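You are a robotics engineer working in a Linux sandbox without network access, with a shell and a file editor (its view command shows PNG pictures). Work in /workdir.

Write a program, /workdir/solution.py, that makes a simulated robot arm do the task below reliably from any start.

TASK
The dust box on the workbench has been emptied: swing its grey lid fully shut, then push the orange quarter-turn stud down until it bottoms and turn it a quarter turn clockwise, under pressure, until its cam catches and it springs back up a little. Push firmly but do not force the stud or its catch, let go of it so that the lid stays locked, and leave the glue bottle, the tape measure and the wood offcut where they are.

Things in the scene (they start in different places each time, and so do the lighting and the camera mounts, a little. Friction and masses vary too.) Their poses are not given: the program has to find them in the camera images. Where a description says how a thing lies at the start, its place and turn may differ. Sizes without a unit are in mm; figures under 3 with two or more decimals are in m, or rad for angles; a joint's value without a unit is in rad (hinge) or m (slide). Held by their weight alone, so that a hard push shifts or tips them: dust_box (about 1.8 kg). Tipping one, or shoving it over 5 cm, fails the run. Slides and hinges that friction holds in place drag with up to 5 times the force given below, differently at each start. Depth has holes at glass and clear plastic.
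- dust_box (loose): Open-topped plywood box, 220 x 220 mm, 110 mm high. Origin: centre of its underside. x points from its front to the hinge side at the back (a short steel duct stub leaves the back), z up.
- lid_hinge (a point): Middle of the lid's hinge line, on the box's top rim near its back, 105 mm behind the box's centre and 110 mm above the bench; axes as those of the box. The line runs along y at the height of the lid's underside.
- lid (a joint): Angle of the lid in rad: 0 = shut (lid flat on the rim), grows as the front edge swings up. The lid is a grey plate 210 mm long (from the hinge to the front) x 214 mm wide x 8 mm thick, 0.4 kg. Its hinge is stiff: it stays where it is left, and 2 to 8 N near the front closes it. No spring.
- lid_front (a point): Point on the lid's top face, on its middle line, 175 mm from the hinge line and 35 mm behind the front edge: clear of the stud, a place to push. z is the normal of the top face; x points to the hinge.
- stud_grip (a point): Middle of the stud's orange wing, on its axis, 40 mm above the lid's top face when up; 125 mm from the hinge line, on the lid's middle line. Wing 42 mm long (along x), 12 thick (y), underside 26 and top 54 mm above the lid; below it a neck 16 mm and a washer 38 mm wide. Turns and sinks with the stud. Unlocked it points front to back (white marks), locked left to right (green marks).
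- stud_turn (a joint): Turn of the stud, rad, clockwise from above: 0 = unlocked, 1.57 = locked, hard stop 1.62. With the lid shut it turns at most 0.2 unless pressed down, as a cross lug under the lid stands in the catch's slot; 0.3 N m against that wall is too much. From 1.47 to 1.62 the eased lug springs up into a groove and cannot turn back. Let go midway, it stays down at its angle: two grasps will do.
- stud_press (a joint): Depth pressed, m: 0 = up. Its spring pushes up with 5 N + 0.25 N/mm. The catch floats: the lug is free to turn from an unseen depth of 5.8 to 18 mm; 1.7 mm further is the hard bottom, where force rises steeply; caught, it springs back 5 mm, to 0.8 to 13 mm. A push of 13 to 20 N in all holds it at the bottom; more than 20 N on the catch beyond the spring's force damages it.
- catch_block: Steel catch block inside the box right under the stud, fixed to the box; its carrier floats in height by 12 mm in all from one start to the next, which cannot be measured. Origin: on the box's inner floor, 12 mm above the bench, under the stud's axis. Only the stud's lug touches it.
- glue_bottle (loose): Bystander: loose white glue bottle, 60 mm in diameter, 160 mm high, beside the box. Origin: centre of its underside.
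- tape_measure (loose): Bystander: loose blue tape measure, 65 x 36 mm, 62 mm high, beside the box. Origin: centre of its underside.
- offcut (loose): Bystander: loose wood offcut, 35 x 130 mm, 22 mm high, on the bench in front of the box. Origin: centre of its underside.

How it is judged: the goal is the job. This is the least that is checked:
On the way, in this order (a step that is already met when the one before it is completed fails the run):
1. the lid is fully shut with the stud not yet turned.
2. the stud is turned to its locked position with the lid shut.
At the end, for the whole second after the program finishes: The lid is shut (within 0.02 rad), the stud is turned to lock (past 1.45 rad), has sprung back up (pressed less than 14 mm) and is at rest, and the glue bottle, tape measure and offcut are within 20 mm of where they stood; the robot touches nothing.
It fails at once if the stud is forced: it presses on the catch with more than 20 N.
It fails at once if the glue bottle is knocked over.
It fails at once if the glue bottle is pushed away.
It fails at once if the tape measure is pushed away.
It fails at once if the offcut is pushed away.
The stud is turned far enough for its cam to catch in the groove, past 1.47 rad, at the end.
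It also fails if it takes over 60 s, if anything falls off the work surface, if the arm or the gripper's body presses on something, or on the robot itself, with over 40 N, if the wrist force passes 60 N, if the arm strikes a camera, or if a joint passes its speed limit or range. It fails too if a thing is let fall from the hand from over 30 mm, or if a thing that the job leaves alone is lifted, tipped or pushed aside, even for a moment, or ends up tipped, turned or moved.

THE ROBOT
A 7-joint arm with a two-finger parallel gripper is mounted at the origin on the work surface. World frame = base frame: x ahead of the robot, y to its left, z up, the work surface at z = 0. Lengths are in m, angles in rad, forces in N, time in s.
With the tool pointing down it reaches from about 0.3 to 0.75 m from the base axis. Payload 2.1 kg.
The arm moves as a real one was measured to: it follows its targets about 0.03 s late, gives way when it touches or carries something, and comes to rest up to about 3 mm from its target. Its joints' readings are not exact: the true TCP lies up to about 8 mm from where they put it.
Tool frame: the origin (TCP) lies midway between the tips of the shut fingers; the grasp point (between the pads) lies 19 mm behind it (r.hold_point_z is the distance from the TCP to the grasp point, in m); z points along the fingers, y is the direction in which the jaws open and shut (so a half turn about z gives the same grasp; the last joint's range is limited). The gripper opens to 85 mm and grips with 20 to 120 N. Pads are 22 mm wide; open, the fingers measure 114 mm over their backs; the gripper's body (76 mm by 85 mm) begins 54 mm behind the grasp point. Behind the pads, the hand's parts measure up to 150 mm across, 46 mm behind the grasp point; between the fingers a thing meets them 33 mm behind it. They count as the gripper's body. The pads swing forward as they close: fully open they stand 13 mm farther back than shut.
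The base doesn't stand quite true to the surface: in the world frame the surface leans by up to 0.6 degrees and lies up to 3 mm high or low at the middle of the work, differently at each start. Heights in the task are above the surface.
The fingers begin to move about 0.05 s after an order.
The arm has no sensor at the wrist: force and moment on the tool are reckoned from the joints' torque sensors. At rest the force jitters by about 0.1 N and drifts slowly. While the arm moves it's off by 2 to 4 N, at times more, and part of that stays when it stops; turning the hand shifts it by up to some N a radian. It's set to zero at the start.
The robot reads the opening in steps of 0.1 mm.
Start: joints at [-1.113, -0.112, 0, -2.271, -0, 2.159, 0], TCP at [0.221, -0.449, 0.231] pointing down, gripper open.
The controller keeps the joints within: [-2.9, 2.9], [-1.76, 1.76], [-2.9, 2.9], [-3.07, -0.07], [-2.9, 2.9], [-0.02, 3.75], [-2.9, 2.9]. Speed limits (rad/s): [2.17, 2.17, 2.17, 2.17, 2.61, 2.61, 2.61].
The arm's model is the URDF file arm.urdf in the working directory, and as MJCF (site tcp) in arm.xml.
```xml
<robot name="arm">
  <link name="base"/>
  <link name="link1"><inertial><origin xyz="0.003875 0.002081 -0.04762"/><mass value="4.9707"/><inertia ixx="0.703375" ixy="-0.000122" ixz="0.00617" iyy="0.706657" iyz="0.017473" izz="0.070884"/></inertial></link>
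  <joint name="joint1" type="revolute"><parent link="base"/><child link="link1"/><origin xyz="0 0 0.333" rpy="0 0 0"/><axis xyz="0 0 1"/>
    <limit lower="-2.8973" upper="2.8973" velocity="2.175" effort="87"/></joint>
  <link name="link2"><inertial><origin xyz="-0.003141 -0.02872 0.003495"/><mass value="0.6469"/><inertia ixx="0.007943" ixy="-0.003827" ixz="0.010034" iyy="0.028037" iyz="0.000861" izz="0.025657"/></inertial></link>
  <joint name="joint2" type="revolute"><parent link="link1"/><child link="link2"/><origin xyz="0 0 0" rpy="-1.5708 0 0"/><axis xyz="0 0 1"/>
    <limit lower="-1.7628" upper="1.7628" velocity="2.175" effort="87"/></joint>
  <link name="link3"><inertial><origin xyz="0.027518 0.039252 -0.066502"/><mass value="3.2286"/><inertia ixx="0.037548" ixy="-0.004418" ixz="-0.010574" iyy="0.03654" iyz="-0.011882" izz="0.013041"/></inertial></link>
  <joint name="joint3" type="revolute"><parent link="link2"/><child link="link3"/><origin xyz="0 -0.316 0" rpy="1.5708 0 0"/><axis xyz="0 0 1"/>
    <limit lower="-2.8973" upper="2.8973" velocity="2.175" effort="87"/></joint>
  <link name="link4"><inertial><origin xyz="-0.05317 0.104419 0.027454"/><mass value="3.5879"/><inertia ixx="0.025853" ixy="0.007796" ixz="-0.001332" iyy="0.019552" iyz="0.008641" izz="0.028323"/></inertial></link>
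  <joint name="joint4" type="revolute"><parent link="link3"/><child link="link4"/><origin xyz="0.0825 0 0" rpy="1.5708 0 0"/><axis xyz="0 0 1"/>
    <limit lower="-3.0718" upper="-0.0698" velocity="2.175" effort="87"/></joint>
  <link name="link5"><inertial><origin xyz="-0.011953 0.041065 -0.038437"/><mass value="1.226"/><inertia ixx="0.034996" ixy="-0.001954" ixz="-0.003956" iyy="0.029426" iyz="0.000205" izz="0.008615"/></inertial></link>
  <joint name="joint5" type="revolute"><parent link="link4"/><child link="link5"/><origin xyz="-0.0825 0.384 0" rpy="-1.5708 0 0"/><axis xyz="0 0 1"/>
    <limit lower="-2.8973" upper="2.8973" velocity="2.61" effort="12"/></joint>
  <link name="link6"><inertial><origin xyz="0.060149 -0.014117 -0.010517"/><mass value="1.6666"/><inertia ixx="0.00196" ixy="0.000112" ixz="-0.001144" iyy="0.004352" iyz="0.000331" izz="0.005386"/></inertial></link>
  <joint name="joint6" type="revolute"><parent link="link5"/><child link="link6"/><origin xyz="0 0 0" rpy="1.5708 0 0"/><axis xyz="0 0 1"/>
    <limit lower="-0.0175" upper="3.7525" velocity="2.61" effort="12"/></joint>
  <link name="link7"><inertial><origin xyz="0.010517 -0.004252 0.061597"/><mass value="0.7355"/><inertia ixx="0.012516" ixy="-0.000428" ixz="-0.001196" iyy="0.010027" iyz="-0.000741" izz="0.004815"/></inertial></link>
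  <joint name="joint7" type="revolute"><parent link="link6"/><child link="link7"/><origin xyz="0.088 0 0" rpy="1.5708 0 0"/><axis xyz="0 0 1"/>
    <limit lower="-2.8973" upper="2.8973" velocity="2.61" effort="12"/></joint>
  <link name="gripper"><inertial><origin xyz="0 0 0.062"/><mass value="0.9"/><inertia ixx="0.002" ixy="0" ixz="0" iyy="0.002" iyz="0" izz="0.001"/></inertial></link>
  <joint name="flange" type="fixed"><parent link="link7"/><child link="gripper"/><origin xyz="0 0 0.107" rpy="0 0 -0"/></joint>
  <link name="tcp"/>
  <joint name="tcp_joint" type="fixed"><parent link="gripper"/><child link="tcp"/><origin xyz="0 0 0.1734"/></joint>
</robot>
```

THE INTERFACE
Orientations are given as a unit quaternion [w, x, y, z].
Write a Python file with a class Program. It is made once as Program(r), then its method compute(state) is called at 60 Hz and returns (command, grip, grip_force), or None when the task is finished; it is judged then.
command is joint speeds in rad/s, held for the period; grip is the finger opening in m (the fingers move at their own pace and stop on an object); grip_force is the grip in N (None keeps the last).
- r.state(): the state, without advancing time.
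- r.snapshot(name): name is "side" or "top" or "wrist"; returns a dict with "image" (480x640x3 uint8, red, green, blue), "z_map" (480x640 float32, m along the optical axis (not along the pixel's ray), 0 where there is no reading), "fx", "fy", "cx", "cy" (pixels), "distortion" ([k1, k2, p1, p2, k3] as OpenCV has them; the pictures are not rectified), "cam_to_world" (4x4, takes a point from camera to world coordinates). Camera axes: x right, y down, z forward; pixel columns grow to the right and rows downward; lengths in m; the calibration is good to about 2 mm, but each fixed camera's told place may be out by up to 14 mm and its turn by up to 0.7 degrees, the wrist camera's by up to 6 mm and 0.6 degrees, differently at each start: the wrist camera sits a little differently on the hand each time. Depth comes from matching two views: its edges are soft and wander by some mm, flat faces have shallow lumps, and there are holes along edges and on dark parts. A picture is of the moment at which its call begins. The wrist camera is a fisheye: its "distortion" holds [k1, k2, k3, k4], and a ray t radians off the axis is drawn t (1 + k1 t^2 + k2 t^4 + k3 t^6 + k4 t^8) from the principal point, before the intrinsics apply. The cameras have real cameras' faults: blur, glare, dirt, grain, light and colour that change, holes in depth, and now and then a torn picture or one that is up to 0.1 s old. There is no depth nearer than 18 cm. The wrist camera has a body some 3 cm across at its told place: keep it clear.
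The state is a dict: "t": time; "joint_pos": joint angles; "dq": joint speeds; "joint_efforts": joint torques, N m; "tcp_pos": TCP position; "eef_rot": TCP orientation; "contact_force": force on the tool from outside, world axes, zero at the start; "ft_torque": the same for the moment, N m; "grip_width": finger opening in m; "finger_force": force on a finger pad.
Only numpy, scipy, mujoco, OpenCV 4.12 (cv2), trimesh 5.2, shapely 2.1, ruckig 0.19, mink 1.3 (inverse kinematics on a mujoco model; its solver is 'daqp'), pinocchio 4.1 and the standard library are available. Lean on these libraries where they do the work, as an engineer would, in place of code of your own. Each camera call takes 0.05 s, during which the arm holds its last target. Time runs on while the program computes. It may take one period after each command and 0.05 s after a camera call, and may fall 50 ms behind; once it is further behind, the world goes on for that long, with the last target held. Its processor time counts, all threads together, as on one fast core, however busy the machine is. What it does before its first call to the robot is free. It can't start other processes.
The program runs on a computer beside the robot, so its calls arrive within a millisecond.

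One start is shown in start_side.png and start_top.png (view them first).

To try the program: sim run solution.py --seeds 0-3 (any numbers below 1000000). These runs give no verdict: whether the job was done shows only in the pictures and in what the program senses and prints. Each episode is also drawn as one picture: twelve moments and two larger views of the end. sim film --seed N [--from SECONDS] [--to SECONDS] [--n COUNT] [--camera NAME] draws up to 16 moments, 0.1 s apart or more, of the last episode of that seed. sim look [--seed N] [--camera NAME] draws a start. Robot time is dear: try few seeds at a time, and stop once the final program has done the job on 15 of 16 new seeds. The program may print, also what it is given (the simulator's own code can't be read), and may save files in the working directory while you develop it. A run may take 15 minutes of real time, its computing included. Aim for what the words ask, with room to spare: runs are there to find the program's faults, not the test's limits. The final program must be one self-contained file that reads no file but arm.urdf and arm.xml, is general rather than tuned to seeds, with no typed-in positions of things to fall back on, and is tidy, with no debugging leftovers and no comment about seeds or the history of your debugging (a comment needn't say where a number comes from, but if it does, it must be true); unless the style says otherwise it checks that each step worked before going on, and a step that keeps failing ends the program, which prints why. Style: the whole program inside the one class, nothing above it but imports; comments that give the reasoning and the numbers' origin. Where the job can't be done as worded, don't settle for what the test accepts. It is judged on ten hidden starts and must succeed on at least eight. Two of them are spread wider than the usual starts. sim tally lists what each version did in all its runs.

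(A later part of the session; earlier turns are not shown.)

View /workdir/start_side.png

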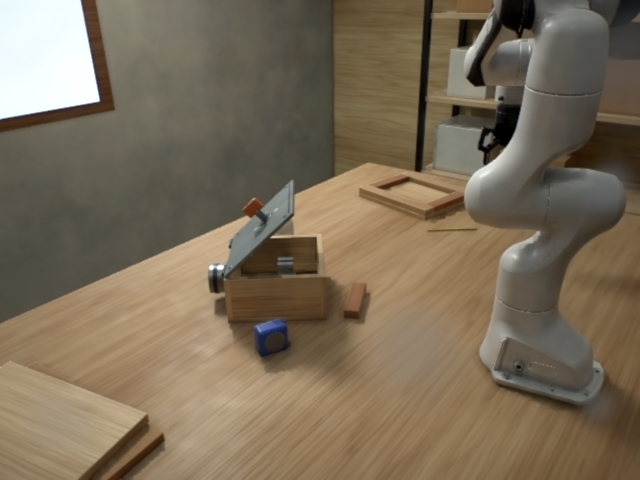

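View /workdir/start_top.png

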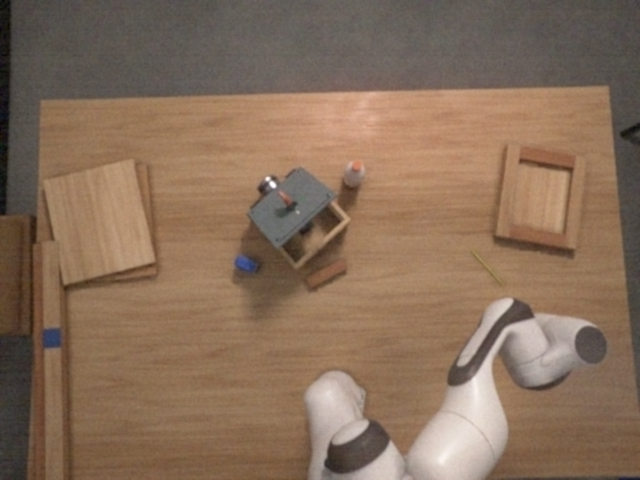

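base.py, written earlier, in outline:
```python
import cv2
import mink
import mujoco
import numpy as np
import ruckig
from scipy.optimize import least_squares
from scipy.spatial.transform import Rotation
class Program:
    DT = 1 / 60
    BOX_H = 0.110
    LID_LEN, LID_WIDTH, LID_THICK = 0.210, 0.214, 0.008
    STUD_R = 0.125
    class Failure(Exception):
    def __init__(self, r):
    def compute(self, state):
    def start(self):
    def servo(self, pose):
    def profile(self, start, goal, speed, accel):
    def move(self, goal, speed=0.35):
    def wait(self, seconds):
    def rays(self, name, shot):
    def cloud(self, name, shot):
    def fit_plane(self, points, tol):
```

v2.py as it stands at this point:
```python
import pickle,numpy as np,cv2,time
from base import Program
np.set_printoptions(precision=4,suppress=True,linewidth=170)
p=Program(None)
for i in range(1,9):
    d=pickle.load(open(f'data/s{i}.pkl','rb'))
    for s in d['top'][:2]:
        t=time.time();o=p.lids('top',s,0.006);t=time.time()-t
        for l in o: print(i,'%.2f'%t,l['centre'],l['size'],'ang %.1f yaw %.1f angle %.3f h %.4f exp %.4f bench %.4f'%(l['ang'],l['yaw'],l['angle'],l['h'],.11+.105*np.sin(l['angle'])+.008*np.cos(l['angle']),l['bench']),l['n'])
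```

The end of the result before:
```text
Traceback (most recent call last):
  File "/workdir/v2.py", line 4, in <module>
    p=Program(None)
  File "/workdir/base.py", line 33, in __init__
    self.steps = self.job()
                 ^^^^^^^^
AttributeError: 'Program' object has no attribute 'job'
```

```bash
cd /workdir; sed -i 's/^p=Program(None)/Program.job=lambda s:None\np=Program(None)/' v2.py; python v2.py
```

```text
1 0.12 [0.5607 0.2924 0.1639] [0.2175 0.2102] ang 55.4 yaw 54.9 angle 0.526 h 0.1696 exp 0.1697 bench -0.0057 [ 0.0111 -0.0103  0.9999]
1 0.04 [0.562  0.2956 0.1623] [0.2182 0.2135] ang 54.6 yaw 55.4 angle 0.534 h 0.1681 exp 0.1703 bench -0.0059 [ 0.011  -0.0096  0.9999]
2 0.05 [ 0.4905 -0.1829  0.1801] [0.2109 0.2241] ang 42.2 yaw -47.3 angle 0.662 h 0.1781 exp 0.1808 bench 0.0020 [-0.0049 -0.0094  0.9999]
2 0.05 [ 0.4896 -0.1835  0.1815] [0.2075 0.2238] ang 42.6 yaw -47.0 angle 0.655 h 0.1797 exp 0.1803 bench 0.0018 [-0.0054 -0.0103  0.9999]
3 0.04 [ 0.519  -0.1197  0.184 ] [0.2168 0.2094] ang 15.2 yaw 15.6 angle 0.651 h 0.1770 exp 0.1800 bench 0.0070 [-0.0073  0.0052  1.    ]
3 0.04 [ 0.5178 -0.1211  0.1855] [0.2194 0.2098] ang 14.5 yaw 15.4 angle 0.648 h 0.1782 exp 0.1798 bench 0.0073 [-0.0082  0.0051  1.    ]
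4 0.04 [0.6142 0.0038 0.177 ] [0.2128 0.2173] ang 89.1 yaw -0.9 angle 0.782 h 0.1889 exp 0.1897 bench -0.0119 [0.0094 0.0009 1.    ]
4 0.04 [0.6141 0.0054 0.1772] [0.2144 0.2165] ang 88.7 yaw -0.4 angle 0.780 h 0.1895 exp 0.1895 bench -0.0124 [0.0111 0.0007 0.9999]
5 0.05 [0.4915 0.0884 0.1709] [0.2081 0.2157] ang 78.4 yaw -11.6 angle 0.567 h 0.1706 exp 0.1732 bench 0.0002 [ 0.0007 -0.0087  1.    ]
5 0.04 [0.4906 0.0874 0.1719] [0.2113 0.2121] ang 78.5 yaw -12.4 angle 0.564 h 0.1716 exp 0.1729 bench 0.0003 [ 0.0018 -0.0094  1.    ]
6 0.04 [ 0.513  -0.047   0.1623] [0.218  0.2079] ang 4.3 yaw 4.6 angle 0.448 h 0.1597 exp 0.1627 bench 0.0026 [0.0054 0.0064 1.    ]
6 0.04 [ 0.5121 -0.048   0.1629] [0.2196 0.2105] ang 4.8 yaw 5.9 angle 0.453 h 0.1606 exp 0.1632 bench 0.0024 [0.0064 0.0069 1.    ]
7 0.05 [ 0.6197 -0.0286  0.1854] [0.2074 0.2251] ang 44.7 yaw -45.0 angle 0.712 h 0.1824 exp 0.1846 bench 0.0030 [-0.0135 -0.0077  0.9999]
7 0.05 [ 0.6196 -0.0269  0.1858] [0.2099 0.2212] ang 43.9 yaw -45.9 angle 0.711 h 0.1829 exp 0.1846 bench 0.0029 [-0.0126 -0.0072  0.9999]
8 0.05 [0.5493 0.0689 0.1825] [0.2109 0.2256] ang 77.4 yaw -12.4 angle 0.608 h 0.1764 exp 0.1766 bench 0.0061 [0.0044 0.0017 1.    ]
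8 0.05 [0.5494 0.0675 0.1826] [0.2115 0.2193] ang 77.5 yaw -12.6 angle 0.606 h 0.1763 exp 0.1764 bench 0.0063 [0.0024 0.0016 1.    ]
```

```bash
cd /workdir; cp base.py exp1.py; cat >> exp1.py <<'E'

    def lid(self, name, tol):
        shot = self.r.snapshot(name)
        self.shots.append((self.tag, name, shot, self.state))
        l = self.lids(name, shot, tol)[0]
        yaw, a = np.radians(l['yaw']), l['angle']
        x = np.array([np.cos(yaw), np.sin(yaw), 0]); z = np.array([0, 0, 1.])
        hinge = l['centre'] - 0.105 * (-np.cos(a) * x + np.sin(a) * z) - 0.008 * (np.sin(a) * x + np.cos(a) * z)
        print(name, hinge.round(4), l['size'].round(4), round(yaw, 3), round(a, 3), l['bench'])
        return hinge, yaw, a, l['centre']

    def job(self):
        import pickle
        self.log = []; self.shots = []; self.tag = ''
        for dq in self.job2():
            s = self.state
            self.log.append(dict(s, tag=self.tag, pose=self.pose.copy(), qc=self.config.q.copy(), cmd=dq))
            yield dq
        fn = 'data/e_%d.pkl' % int(abs(self.shots[0][2]['cam_to_world'][0, 3] * 1e9) % 1e6)
        pickle.dump((self.log, self.shots), open(fn, 'wb')); print(fn)

    def job2(self):
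        self.start()
        hinge, yaw, a, c = self.lid('top', 0.006)
        x = np.array([np.cos(yaw), np.sin(yaw), 0]); z = np.array([0, 0, 1.])
        self.tag = 'travel'
        yield from self.move(np.r_[self.pose[:2] + [0.08, 0.05], 0.36, self.pose[3]])
        yield from self.move(np.r_[c[:2] + 0.02 * x[:2], 0.36, yaw])
        yield from self.wait(0.4)
        hinge, yaw, a, c = self.lid('wrist', 0.004)
        x = np.array([np.cos(yaw), np.sin(yaw), 0])
        self.grip = 0
        def tip(b, s=0.19):
            return np.r_[hinge + s * (-np.cos(b) * x + np.sin(b) * z) + 0.008 * (np.sin(b) * x + np.cos(b) * z) + 0.011 * x, yaw]
        p = tip(a + 0.12)
        yield from self.move(np.r_[p[:2], 0.36, yaw])
        yield from self.move(p, 0.15)
        yield from self.wait(0.3)
        f0 = self.state['contact_force']
        self.tag = 'arc'
        for b in self.profile([a + 0.12], [0.08], [0.3], [1.0]):
            yield self.servo(tip(b[0]))
        self.tag = 'seat'
        for k in range(300):
            yield self.servo(self.pose - [0, 0, 0.01 * self.DT, 0])
            if self.state['contact_force'][2] - f0[2] > 20: break
        self.tag = 'hold'
        yield from self.wait(0.7)
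        top = self.state['tcp_pos'][2]
        print('top', top, hinge[2] + .008)
        self.tag = 'ease'
        for k in range(60):
            yield self.servo(self.pose + [0, 0, 0.01 * self.DT, 0])
        self.tag = 'up'
        yield from self.move(np.r_[self.pose[:2], top + 0.11, yaw])
        self.grip = 0.085
        stud = hinge - 0.125 * x
        for dy, dz in ((0, .11), (1.57, .11), (-1.57, .11), (0, .075), (0, .18)):
            self.tag = 'turn'
            yield from self.move(np.r_[stud[:2], top + dz, yaw + dy])
            self.tag = 'view'
            yield from self.wait(0.4)
            self.shots.append((self.tag, 'wrist', self.r.snapshot('wrist'), self.state))
E
sim run exp1.py --seeds 3-4
```

```text
seed 3: ran (23.82 s)
  peaks (forces smoothed over 0.04 s; joint_speed as a share of its limit): {'wrist_N': 21.33, 'joint_speed': 0.62}
  printed:
    top [ 0.5949 -0.0986  0.1141] [0.2168 0.2094] 0.271 0.65 0.007612936266903764
    wrist [ 0.5971 -0.0949  0.1118] [0.2208 0.2127] 0.281 0.641 0.002418943001198548
    top 0.11786026743957906 0.11979930337507882
    data/e_742661.pkl
seed 4: ran (23.85 s)
  peaks (forces smoothed over 0.04 s; joint_speed as a share of its limit): {'wrist_N': 19.58, 'joint_speed': 0.62}
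  printed:
    top [0.6831 0.0028 0.0974] [0.2128 0.2172] -0.015 0.781 -0.012178468405870863
    wrist [ 6.974e-01 -2.000e-04  1.117e-01] [0.2113 0.2219] -0.005 0.766 0.002730550203046217
    top 0.12431174308641067 0.119728086744186
    data/e_777206.pkl
seed 3 drawn, picture: /workdir/pics/film_10_3.png
seed 4 drawn, picture: /workdir/pics/film_10_4.png
2 run
```

View /workdir/pics/film_10_4.png

```bash
cd /workdir; cat > plot.py <<'E'
import numpy as np,cv2
def plot(t,panels,tags,fn,W=1500,H=170):
    out=[]
    cols=[(0,0,220),(0,160,0),(220,0,0),(0,0,0),(200,0,200),(0,160,200),(160,160,0)]
    X=lambda v:(60+(v-t[0])/(t[-1]-t[0])*(W-70))
    for name,Y in panels:
        Y=np.array(Y).reshape(len(t),-1);im=np.full((H,W,3),255,np.uint8)
        lo,hi=Y.min(),Y.max()+1e-9;y=lambda v:H-8-(v-lo)/(hi-lo)*(H-24)
        for v in np.linspace(lo,hi,5):
            cv2.line(im,(60,int(y(v))),(W,int(y(v))),(225,)*3);cv2.putText(im,'%.3g'%v,(2,int(y(v))+4),0,.4,(0,0,0))
        for i in range(len(t)):
            if i==0 or tags[i]!=tags[i-1]:
                cv2.line(im,(int(X(t[i])),0),(int(X(t[i])),H),(180,)*3)
                if not out: cv2.putText(im,'%s'%tags[i],(int(X(t[i])),24+12*(i%3)),0,.4,(0,0,0))
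                if len(out)==1: cv2.putText(im,'%.1f'%t[i],(int(X(t[i])),24+12*(i%3)),0,.4,(0,0,0))
        for k in range(Y.shape[1]): cv2.polylines(im,[np.c_[X(t),y(Y[:,k])].astype(np.int32)],0,cols[k],1,cv2.LINE_AA)
        cv2.putText(im,name,(64,11),0,.45,(0,0,0));out.append(im)
    cv2.imwrite(fn,np.vstack(out))
def show(log,fn,t0=0,t1=99):
    log=[l for l in log if t0<=l['t']<=t1]
    g=lambda k:np.array([l[k] for l in log])
    plot(g('t'),[('F',g('contact_force')),('tcp-cmd mm',1e3*(g('tcp_pos')-g('pose')[:,:3])),('z mm',1e3*np.c_[g('tcp_pos')[:,2],g('pose')[:,2]]),('Mz, tau7',np.c_[g('ft_torque')[:,2],g('joint_efforts')[:,6]]),('q-qc',g('joint_pos')-g('qc')),('width',g('grip_width')*1e3)],g('tag'),fn)
E
python -c "
import pickle,cv2,numpy as np
from plot import *
ims=[]
for f,o in (('742661','m1.png'),('777206','m2.png')):
    log,shots=pickle.load(open(f'data/e_{f}.pkl','rb'));show(log,o)
    ims+=[s[2]['image'][...,::-1] for s in shots[1:]]
cv2.imwrite('m3.png',np.vstack([np.hstack(ims[i:i+3]) for i in (0,3,6)]))
"
```

View /workdir/m1.png

View /workdir/m2.png

View /workdir/m3.png

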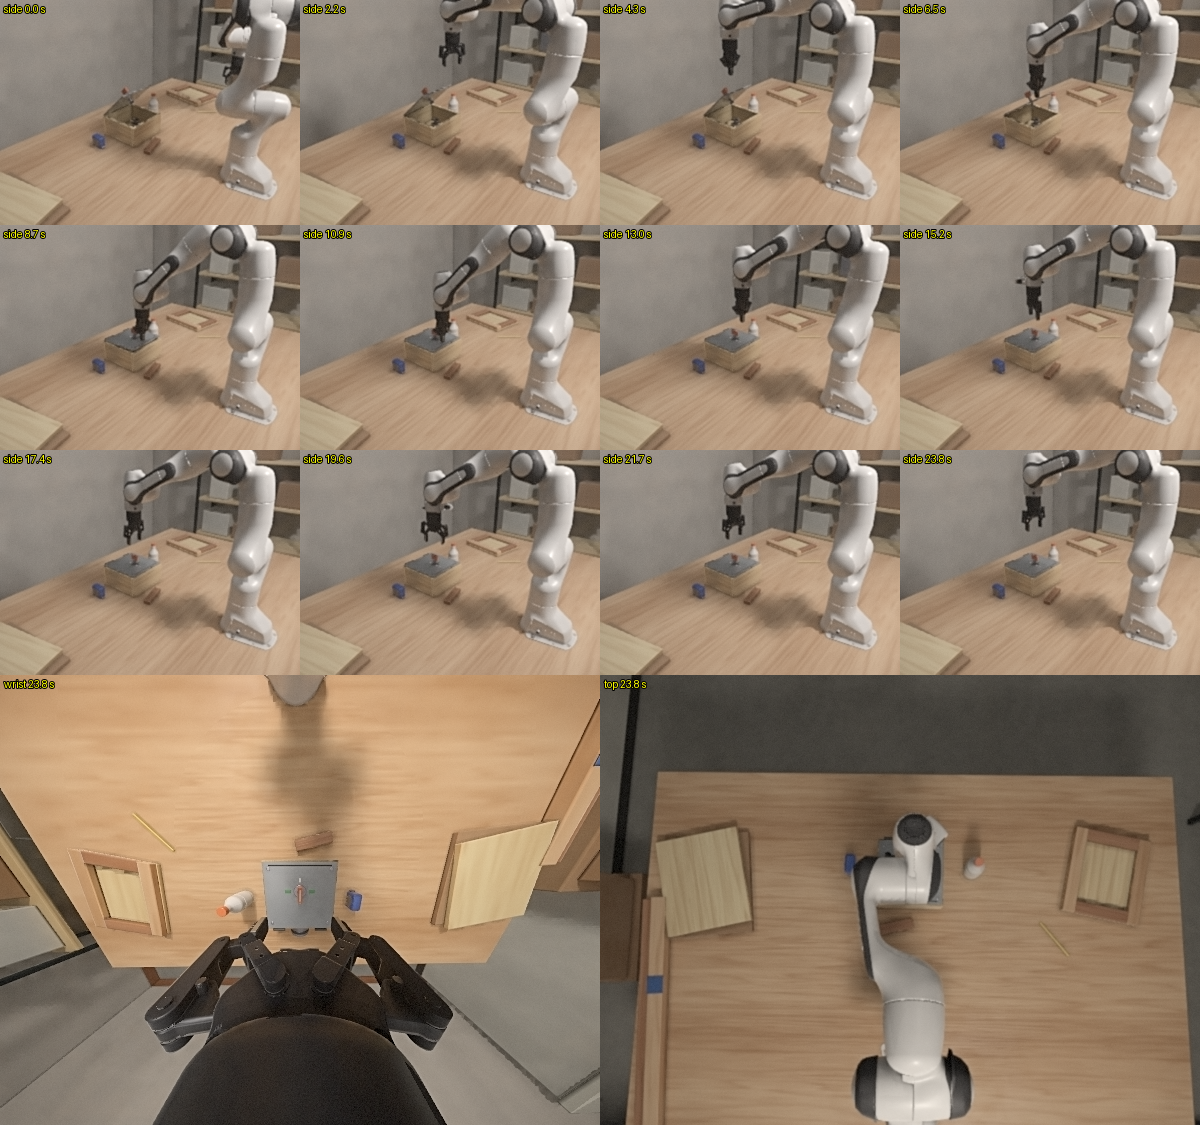

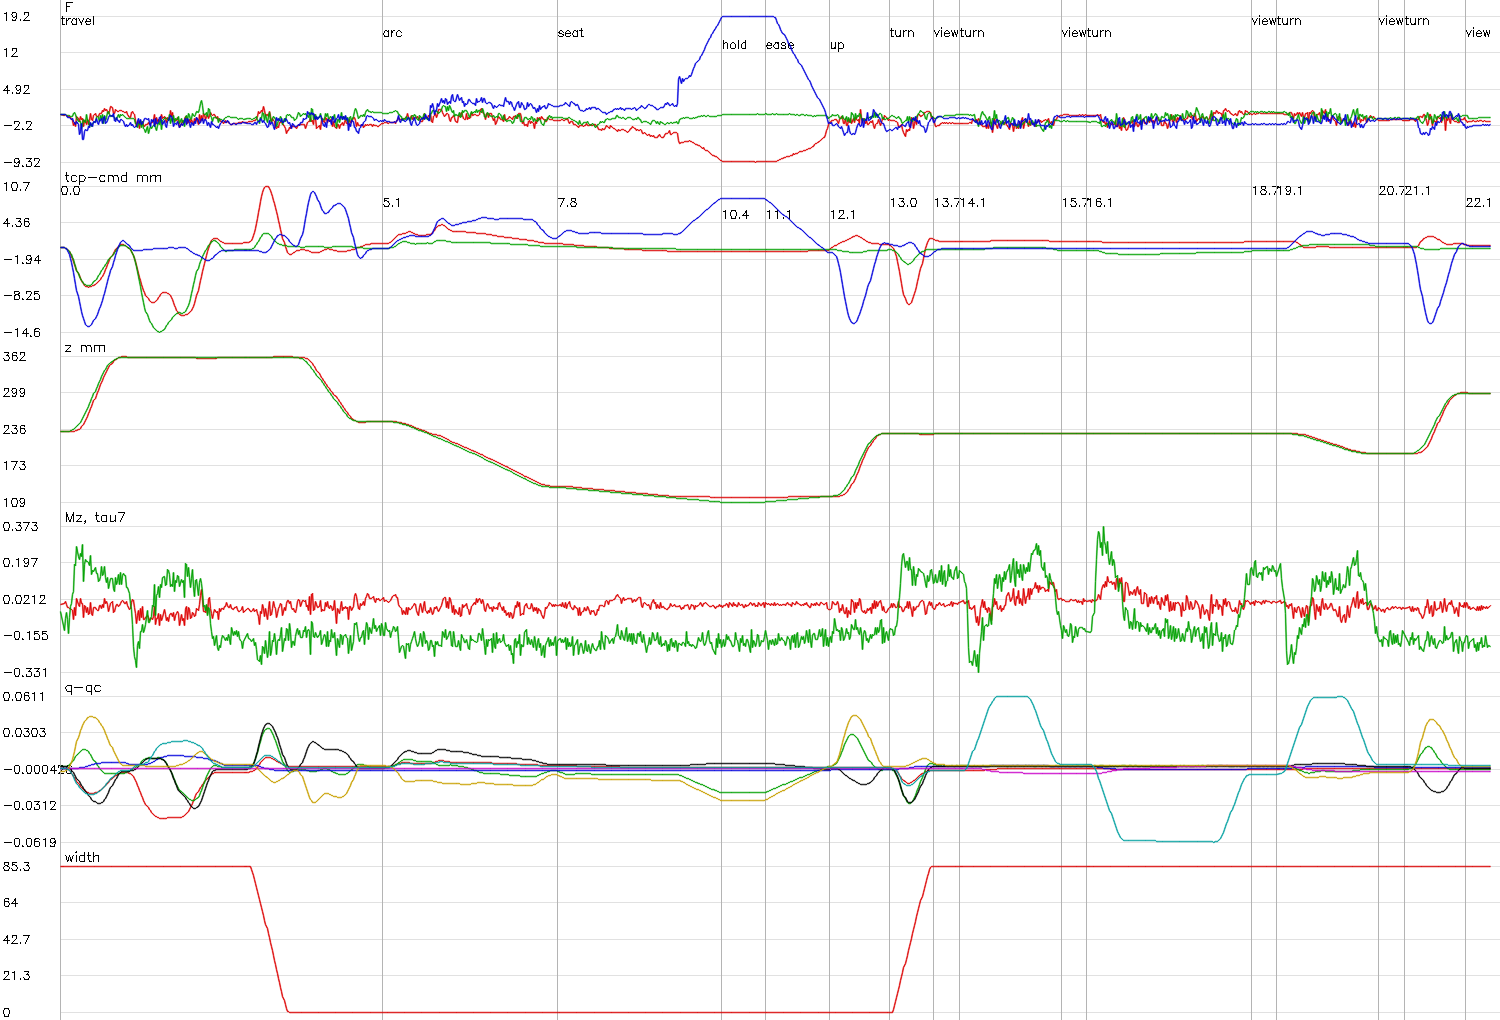

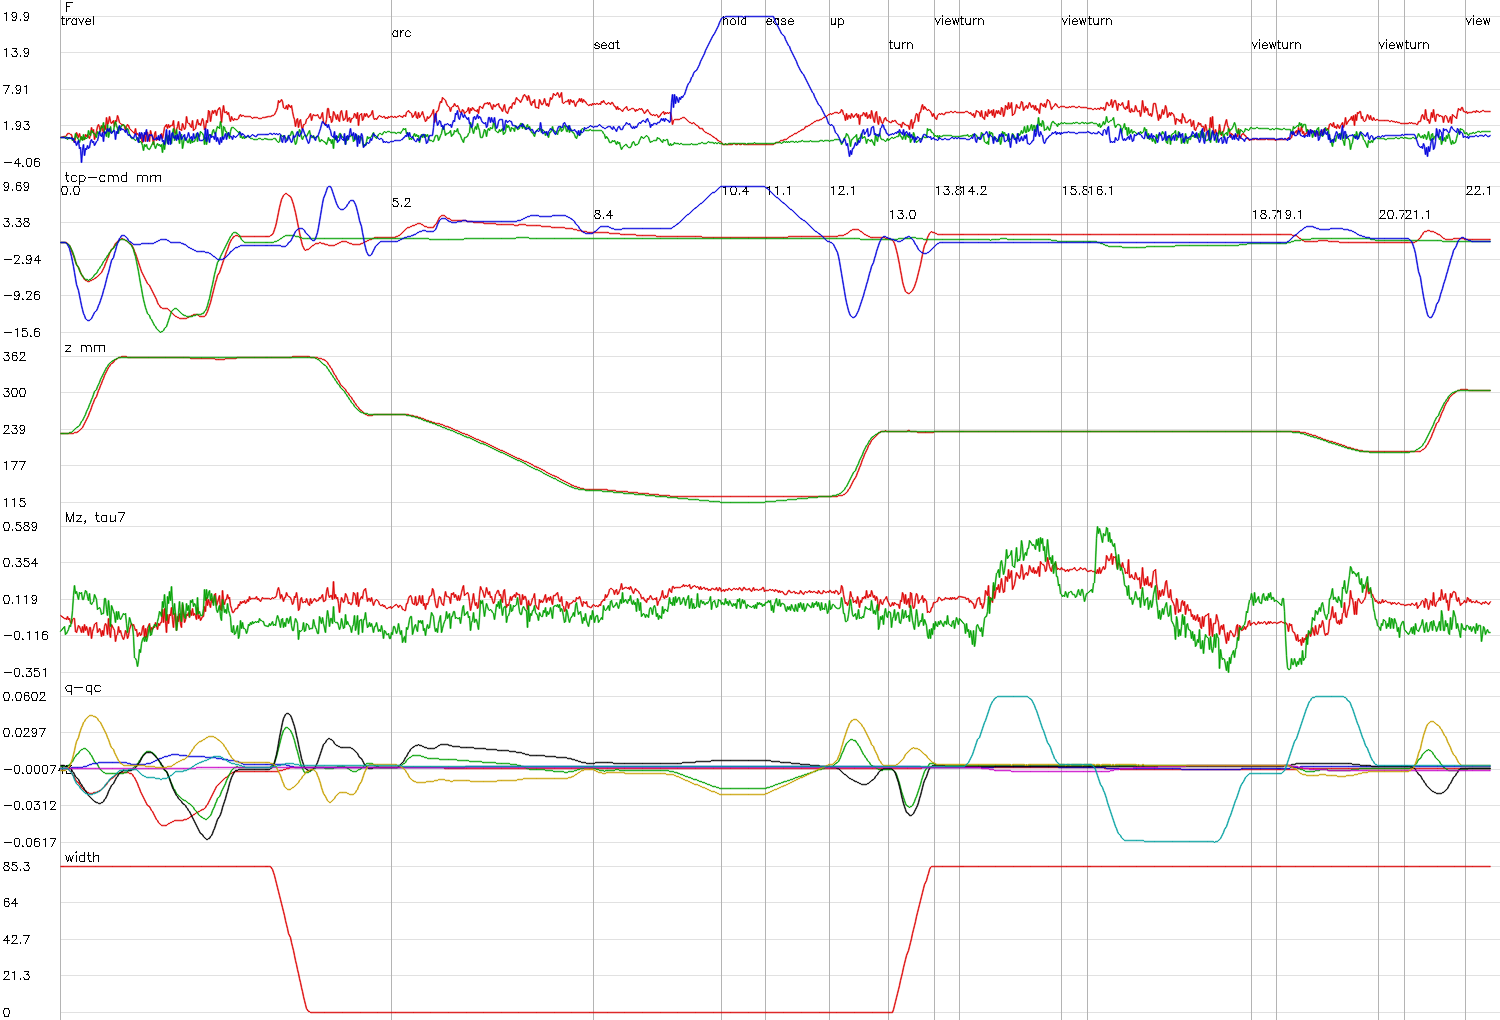

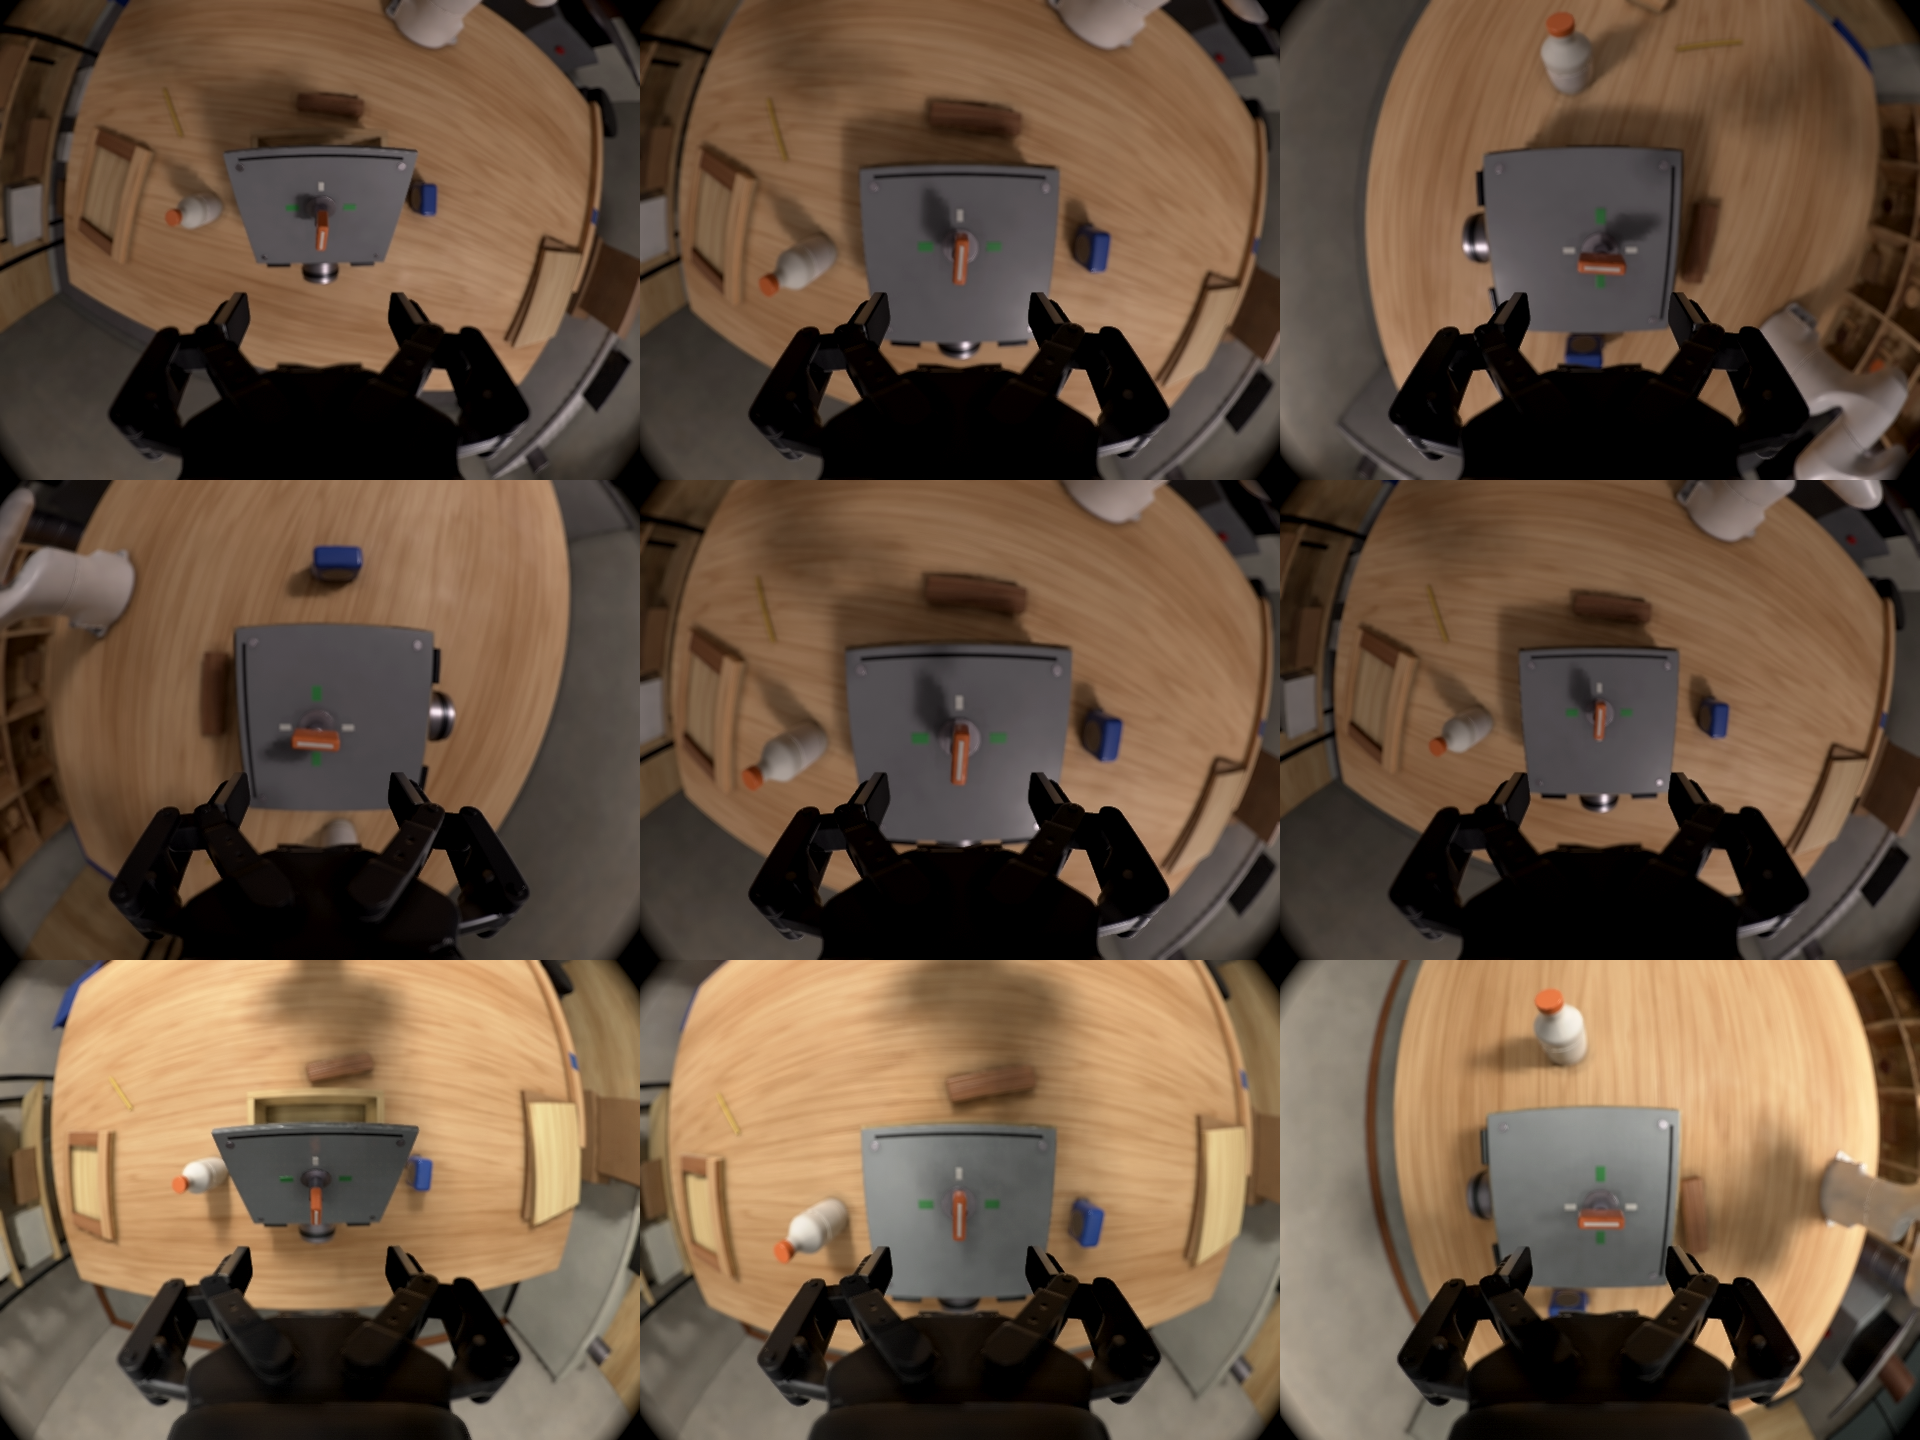

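```bash
cd /workdir; cat > v3.py <<'E'
import pickle,numpy as np,cv2,time,mujoco
from scipy.spatial.transform import Rotation as R
from base import Program
np.set_printoptions(precision=4,suppress=True,linewidth=170)
Program.job=lambda s:None
p=Program(None);m=p.model;d=mujoco.MjData(m)
def jac(q):
    d.qpos[:]=q;mujoco.mj_forward(m,d);J=np.zeros((6,7));mujoco.mj_jacSite(m,d,J[:3],J[3:],0);return J
Kq=np.diag([40,30,50,25,35,25,10.]);Kx=np.diag([750,750,750,15,15,15.])
ims=[]
for f in ('742661','777206'):
    log,shots=pickle.load(open(f'data/e_{f}.pkl','rb'))
    seat=[l for l in log if l['tag']=='seat'];a=seat[-38];b=seat[-1]
    J=jac(b['joint_pos']);dW=np.r_[b['contact_force']-a['contact_force'],b['ft_torque']-a['ft_torque']]
    dq=(b['joint_pos']-b['qc'])-(a['joint_pos']-a['qc'])
    print('dW',dW,'\ndq',dq,'\ndtau',b['joint_efforts']-a['joint_efforts'],'\nJtW',J.T@dW,'\nJdq',J@dq,'\nK',(J.T@dW)/dq)
    top=[l for l in log if l['tag']=='hold'][-1]['tcp_pos'][2]
    for tag,name,s,st in shots[2:]:
        o=p.lids(name,s,0.004)[0]
        T=s['cam_to_world'];rays=p.rays(name,s)@T[:3,:3].T
        im=cv2.GaussianBlur(s['image'].astype(np.float32),(0,0),0.8)
        P=T[:3,3]+rays*((top+.04-T[2,3])/rays[...,2])[...,None]
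        near=np.linalg.norm(P[...,:2]-st['tcp_pos'][:2],axis=-1)<0.05
        lid=np.median(im[near],axis=0); n=im/lid
        red=n[...,0]-n[...,2]
        th=0.5*np.percentile(red[near],97)
        mask=(near&(red>th)).astype(np.uint8)
        cs=cv2.findContours(mask,0,1)[0];hull=cv2.convexHull(max(cs,key=cv2.contourArea));mm=np.zeros_like(mask);cv2.fillConvexPoly(mm,hull,1)
        pts=P[mm>0][:,:2];w,v=np.linalg.eigh(np.cov(pts.T))
        print(' lid',o['centre'],o['size'],'%.2f %.3f'%(o['ang'],o['angle']),'wing',pts.mean(0),np.sqrt(12*w),'%.2f'%np.degrees(np.arctan(v[1,1]/v[0,1])),'th %.2f'%th,st['contact_force'].round(1),st['ft_torque'][2].round(2))
        c=cv2.resize(s['image'][190:310,260:380,::-1],None,fx=3,fy=3,interpolation=2);cv2.polylines(c,[((hull-[260,190])*3+1).astype(np.int32)],1,(255,255,0))
        h=p.cloud(name,s)[...,2];hh=cv2.applyColorMap(np.clip(np.nan_to_num((h-.09)/.1*255),0,255).astype(np.uint8),cv2.COLORMAP_TURBO)[70:430,140:500]
        ims.append(np.vstack([c,hh]))
cv2.imwrite('m1.png',np.vstack([np.hstack(ims[:5]),np.hstack(ims[5:])]))
E
python v3.py
```

View /workdir/m1.png

```text
dW [-3.4369  0.5471 12.5144  0.1212  0.8978  0.0141] 
dq [-0.     -0.0142 -0.      0.0023  0.     -0.0161 -0.0001] 
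dtau [ 0.0007  5.5631 -0.0092 -2.8692  0.0174  0.1426  0.0329] 
JtW [-0.2496 -3.9977 -0.2307  2.1074 -0.1759 -0.7567 -0.0138] 
Jdq [-0.0002  0.0001  0.0059 -0.0001 -0.0004  0.0001] 
K [ 32226.5688    280.9795 733433.6448    913.6998 -83914.6433     47.0948    222.1856]
 lid [ 0.4986 -0.1227  0.121 ] [0.2189 0.2132] 16.27 0.001 wing [ 0.4777 -0.1274] [0.0133 0.0459] 12.58 th 0.43 [-1.8 -0.1 -0.7] 0.0
 lid [ 0.4989 -0.1237  0.1211] [0.221  0.2141] 16.03 0.001 wing [ 0.4736 -0.1263] [0.019  0.0426] 12.72 th 0.40 [-0.2 -1.5 -0.5] 0.01
 lid [ 0.4987 -0.1215  0.1208] [0.2193 0.214 ] 16.36 0.001 wing [ 0.4763 -0.1308] [0.0196 0.0426] 12.09 th 0.58 [ 0.2  0.4 -1.9] 0.01
 lid [ 0.4961 -0.1231  0.121 ] [0.2144 0.2123] 16.23 0.000 wing [ 0.4784 -0.1269] [0.0131 0.0475] 12.70 th 0.44 [-1.1 -0.8 -0.8] -0.03
 lid [ 0.4985 -0.1236  0.1209] [0.2189 0.214 ] 16.35 0.000 wing [ 0.4779 -0.1282] [0.0143 0.0447] 12.44 th 0.39 [-1.4 -0.6 -2.1] -0.02
dW [-3.7726  0.001  12.4522  0.0248  1.0731 -0.0124] 
dq [-0.     -0.0119  0.      0.0022 -0.     -0.0136  0.    ] 
dtau [-0.0296  5.7502  0.0359 -2.9968 -0.0003  0.0429  0.0172] 
JtW [-0.0069 -4.6212 -0.0029  2.0215  0.0291 -1.0289  0.0127] 
Jdq [-0.0002 -0.      0.0059 -0.     -0.0005  0.    ] 
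K [  1757.7875    387.4616  -7799.1718    926.2987 -10726.9323     75.7946  10152.0753]
 lid [0.5941 0.0014 0.1204] [0.212  0.2171] 89.81 0.000 wing [0.5701 0.0022] [0.0127 0.0455] -0.42 th 0.34 [ 4.1  0.1 -0.1] 0.13
 lid [ 0.5957 -0.0011  0.1204] [0.2121 0.2197] 89.68 0.001 wing [0.5707 0.0005] [0.0179 0.0407] -1.97 th 0.40 [4.7 2.3 0.9] 0.3
 lid [0.5969 0.0035 0.1202] [0.2121 0.2196] 89.73 0.002 wing [0.5724 0.0018] [0.0159 0.0411] -0.24 th 0.30 [-0.4  1.4 -0.3] -0.04
 lid [0.5855 0.002  0.1202] [0.2119 0.2009] 89.85 0.000 wing [0.5701 0.0023] [0.0121 0.0478] -0.81 th 0.38 [ 2.3 -0.1  0.4] 0.08
 lid [0.5938 0.0008 0.1207] [0.2181 0.2138] 0.39 0.001 wing [0.5716 0.0018] [0.0133 0.0441] -0.83 th 0.29 [4.2 1.  0.3] 0.09
```

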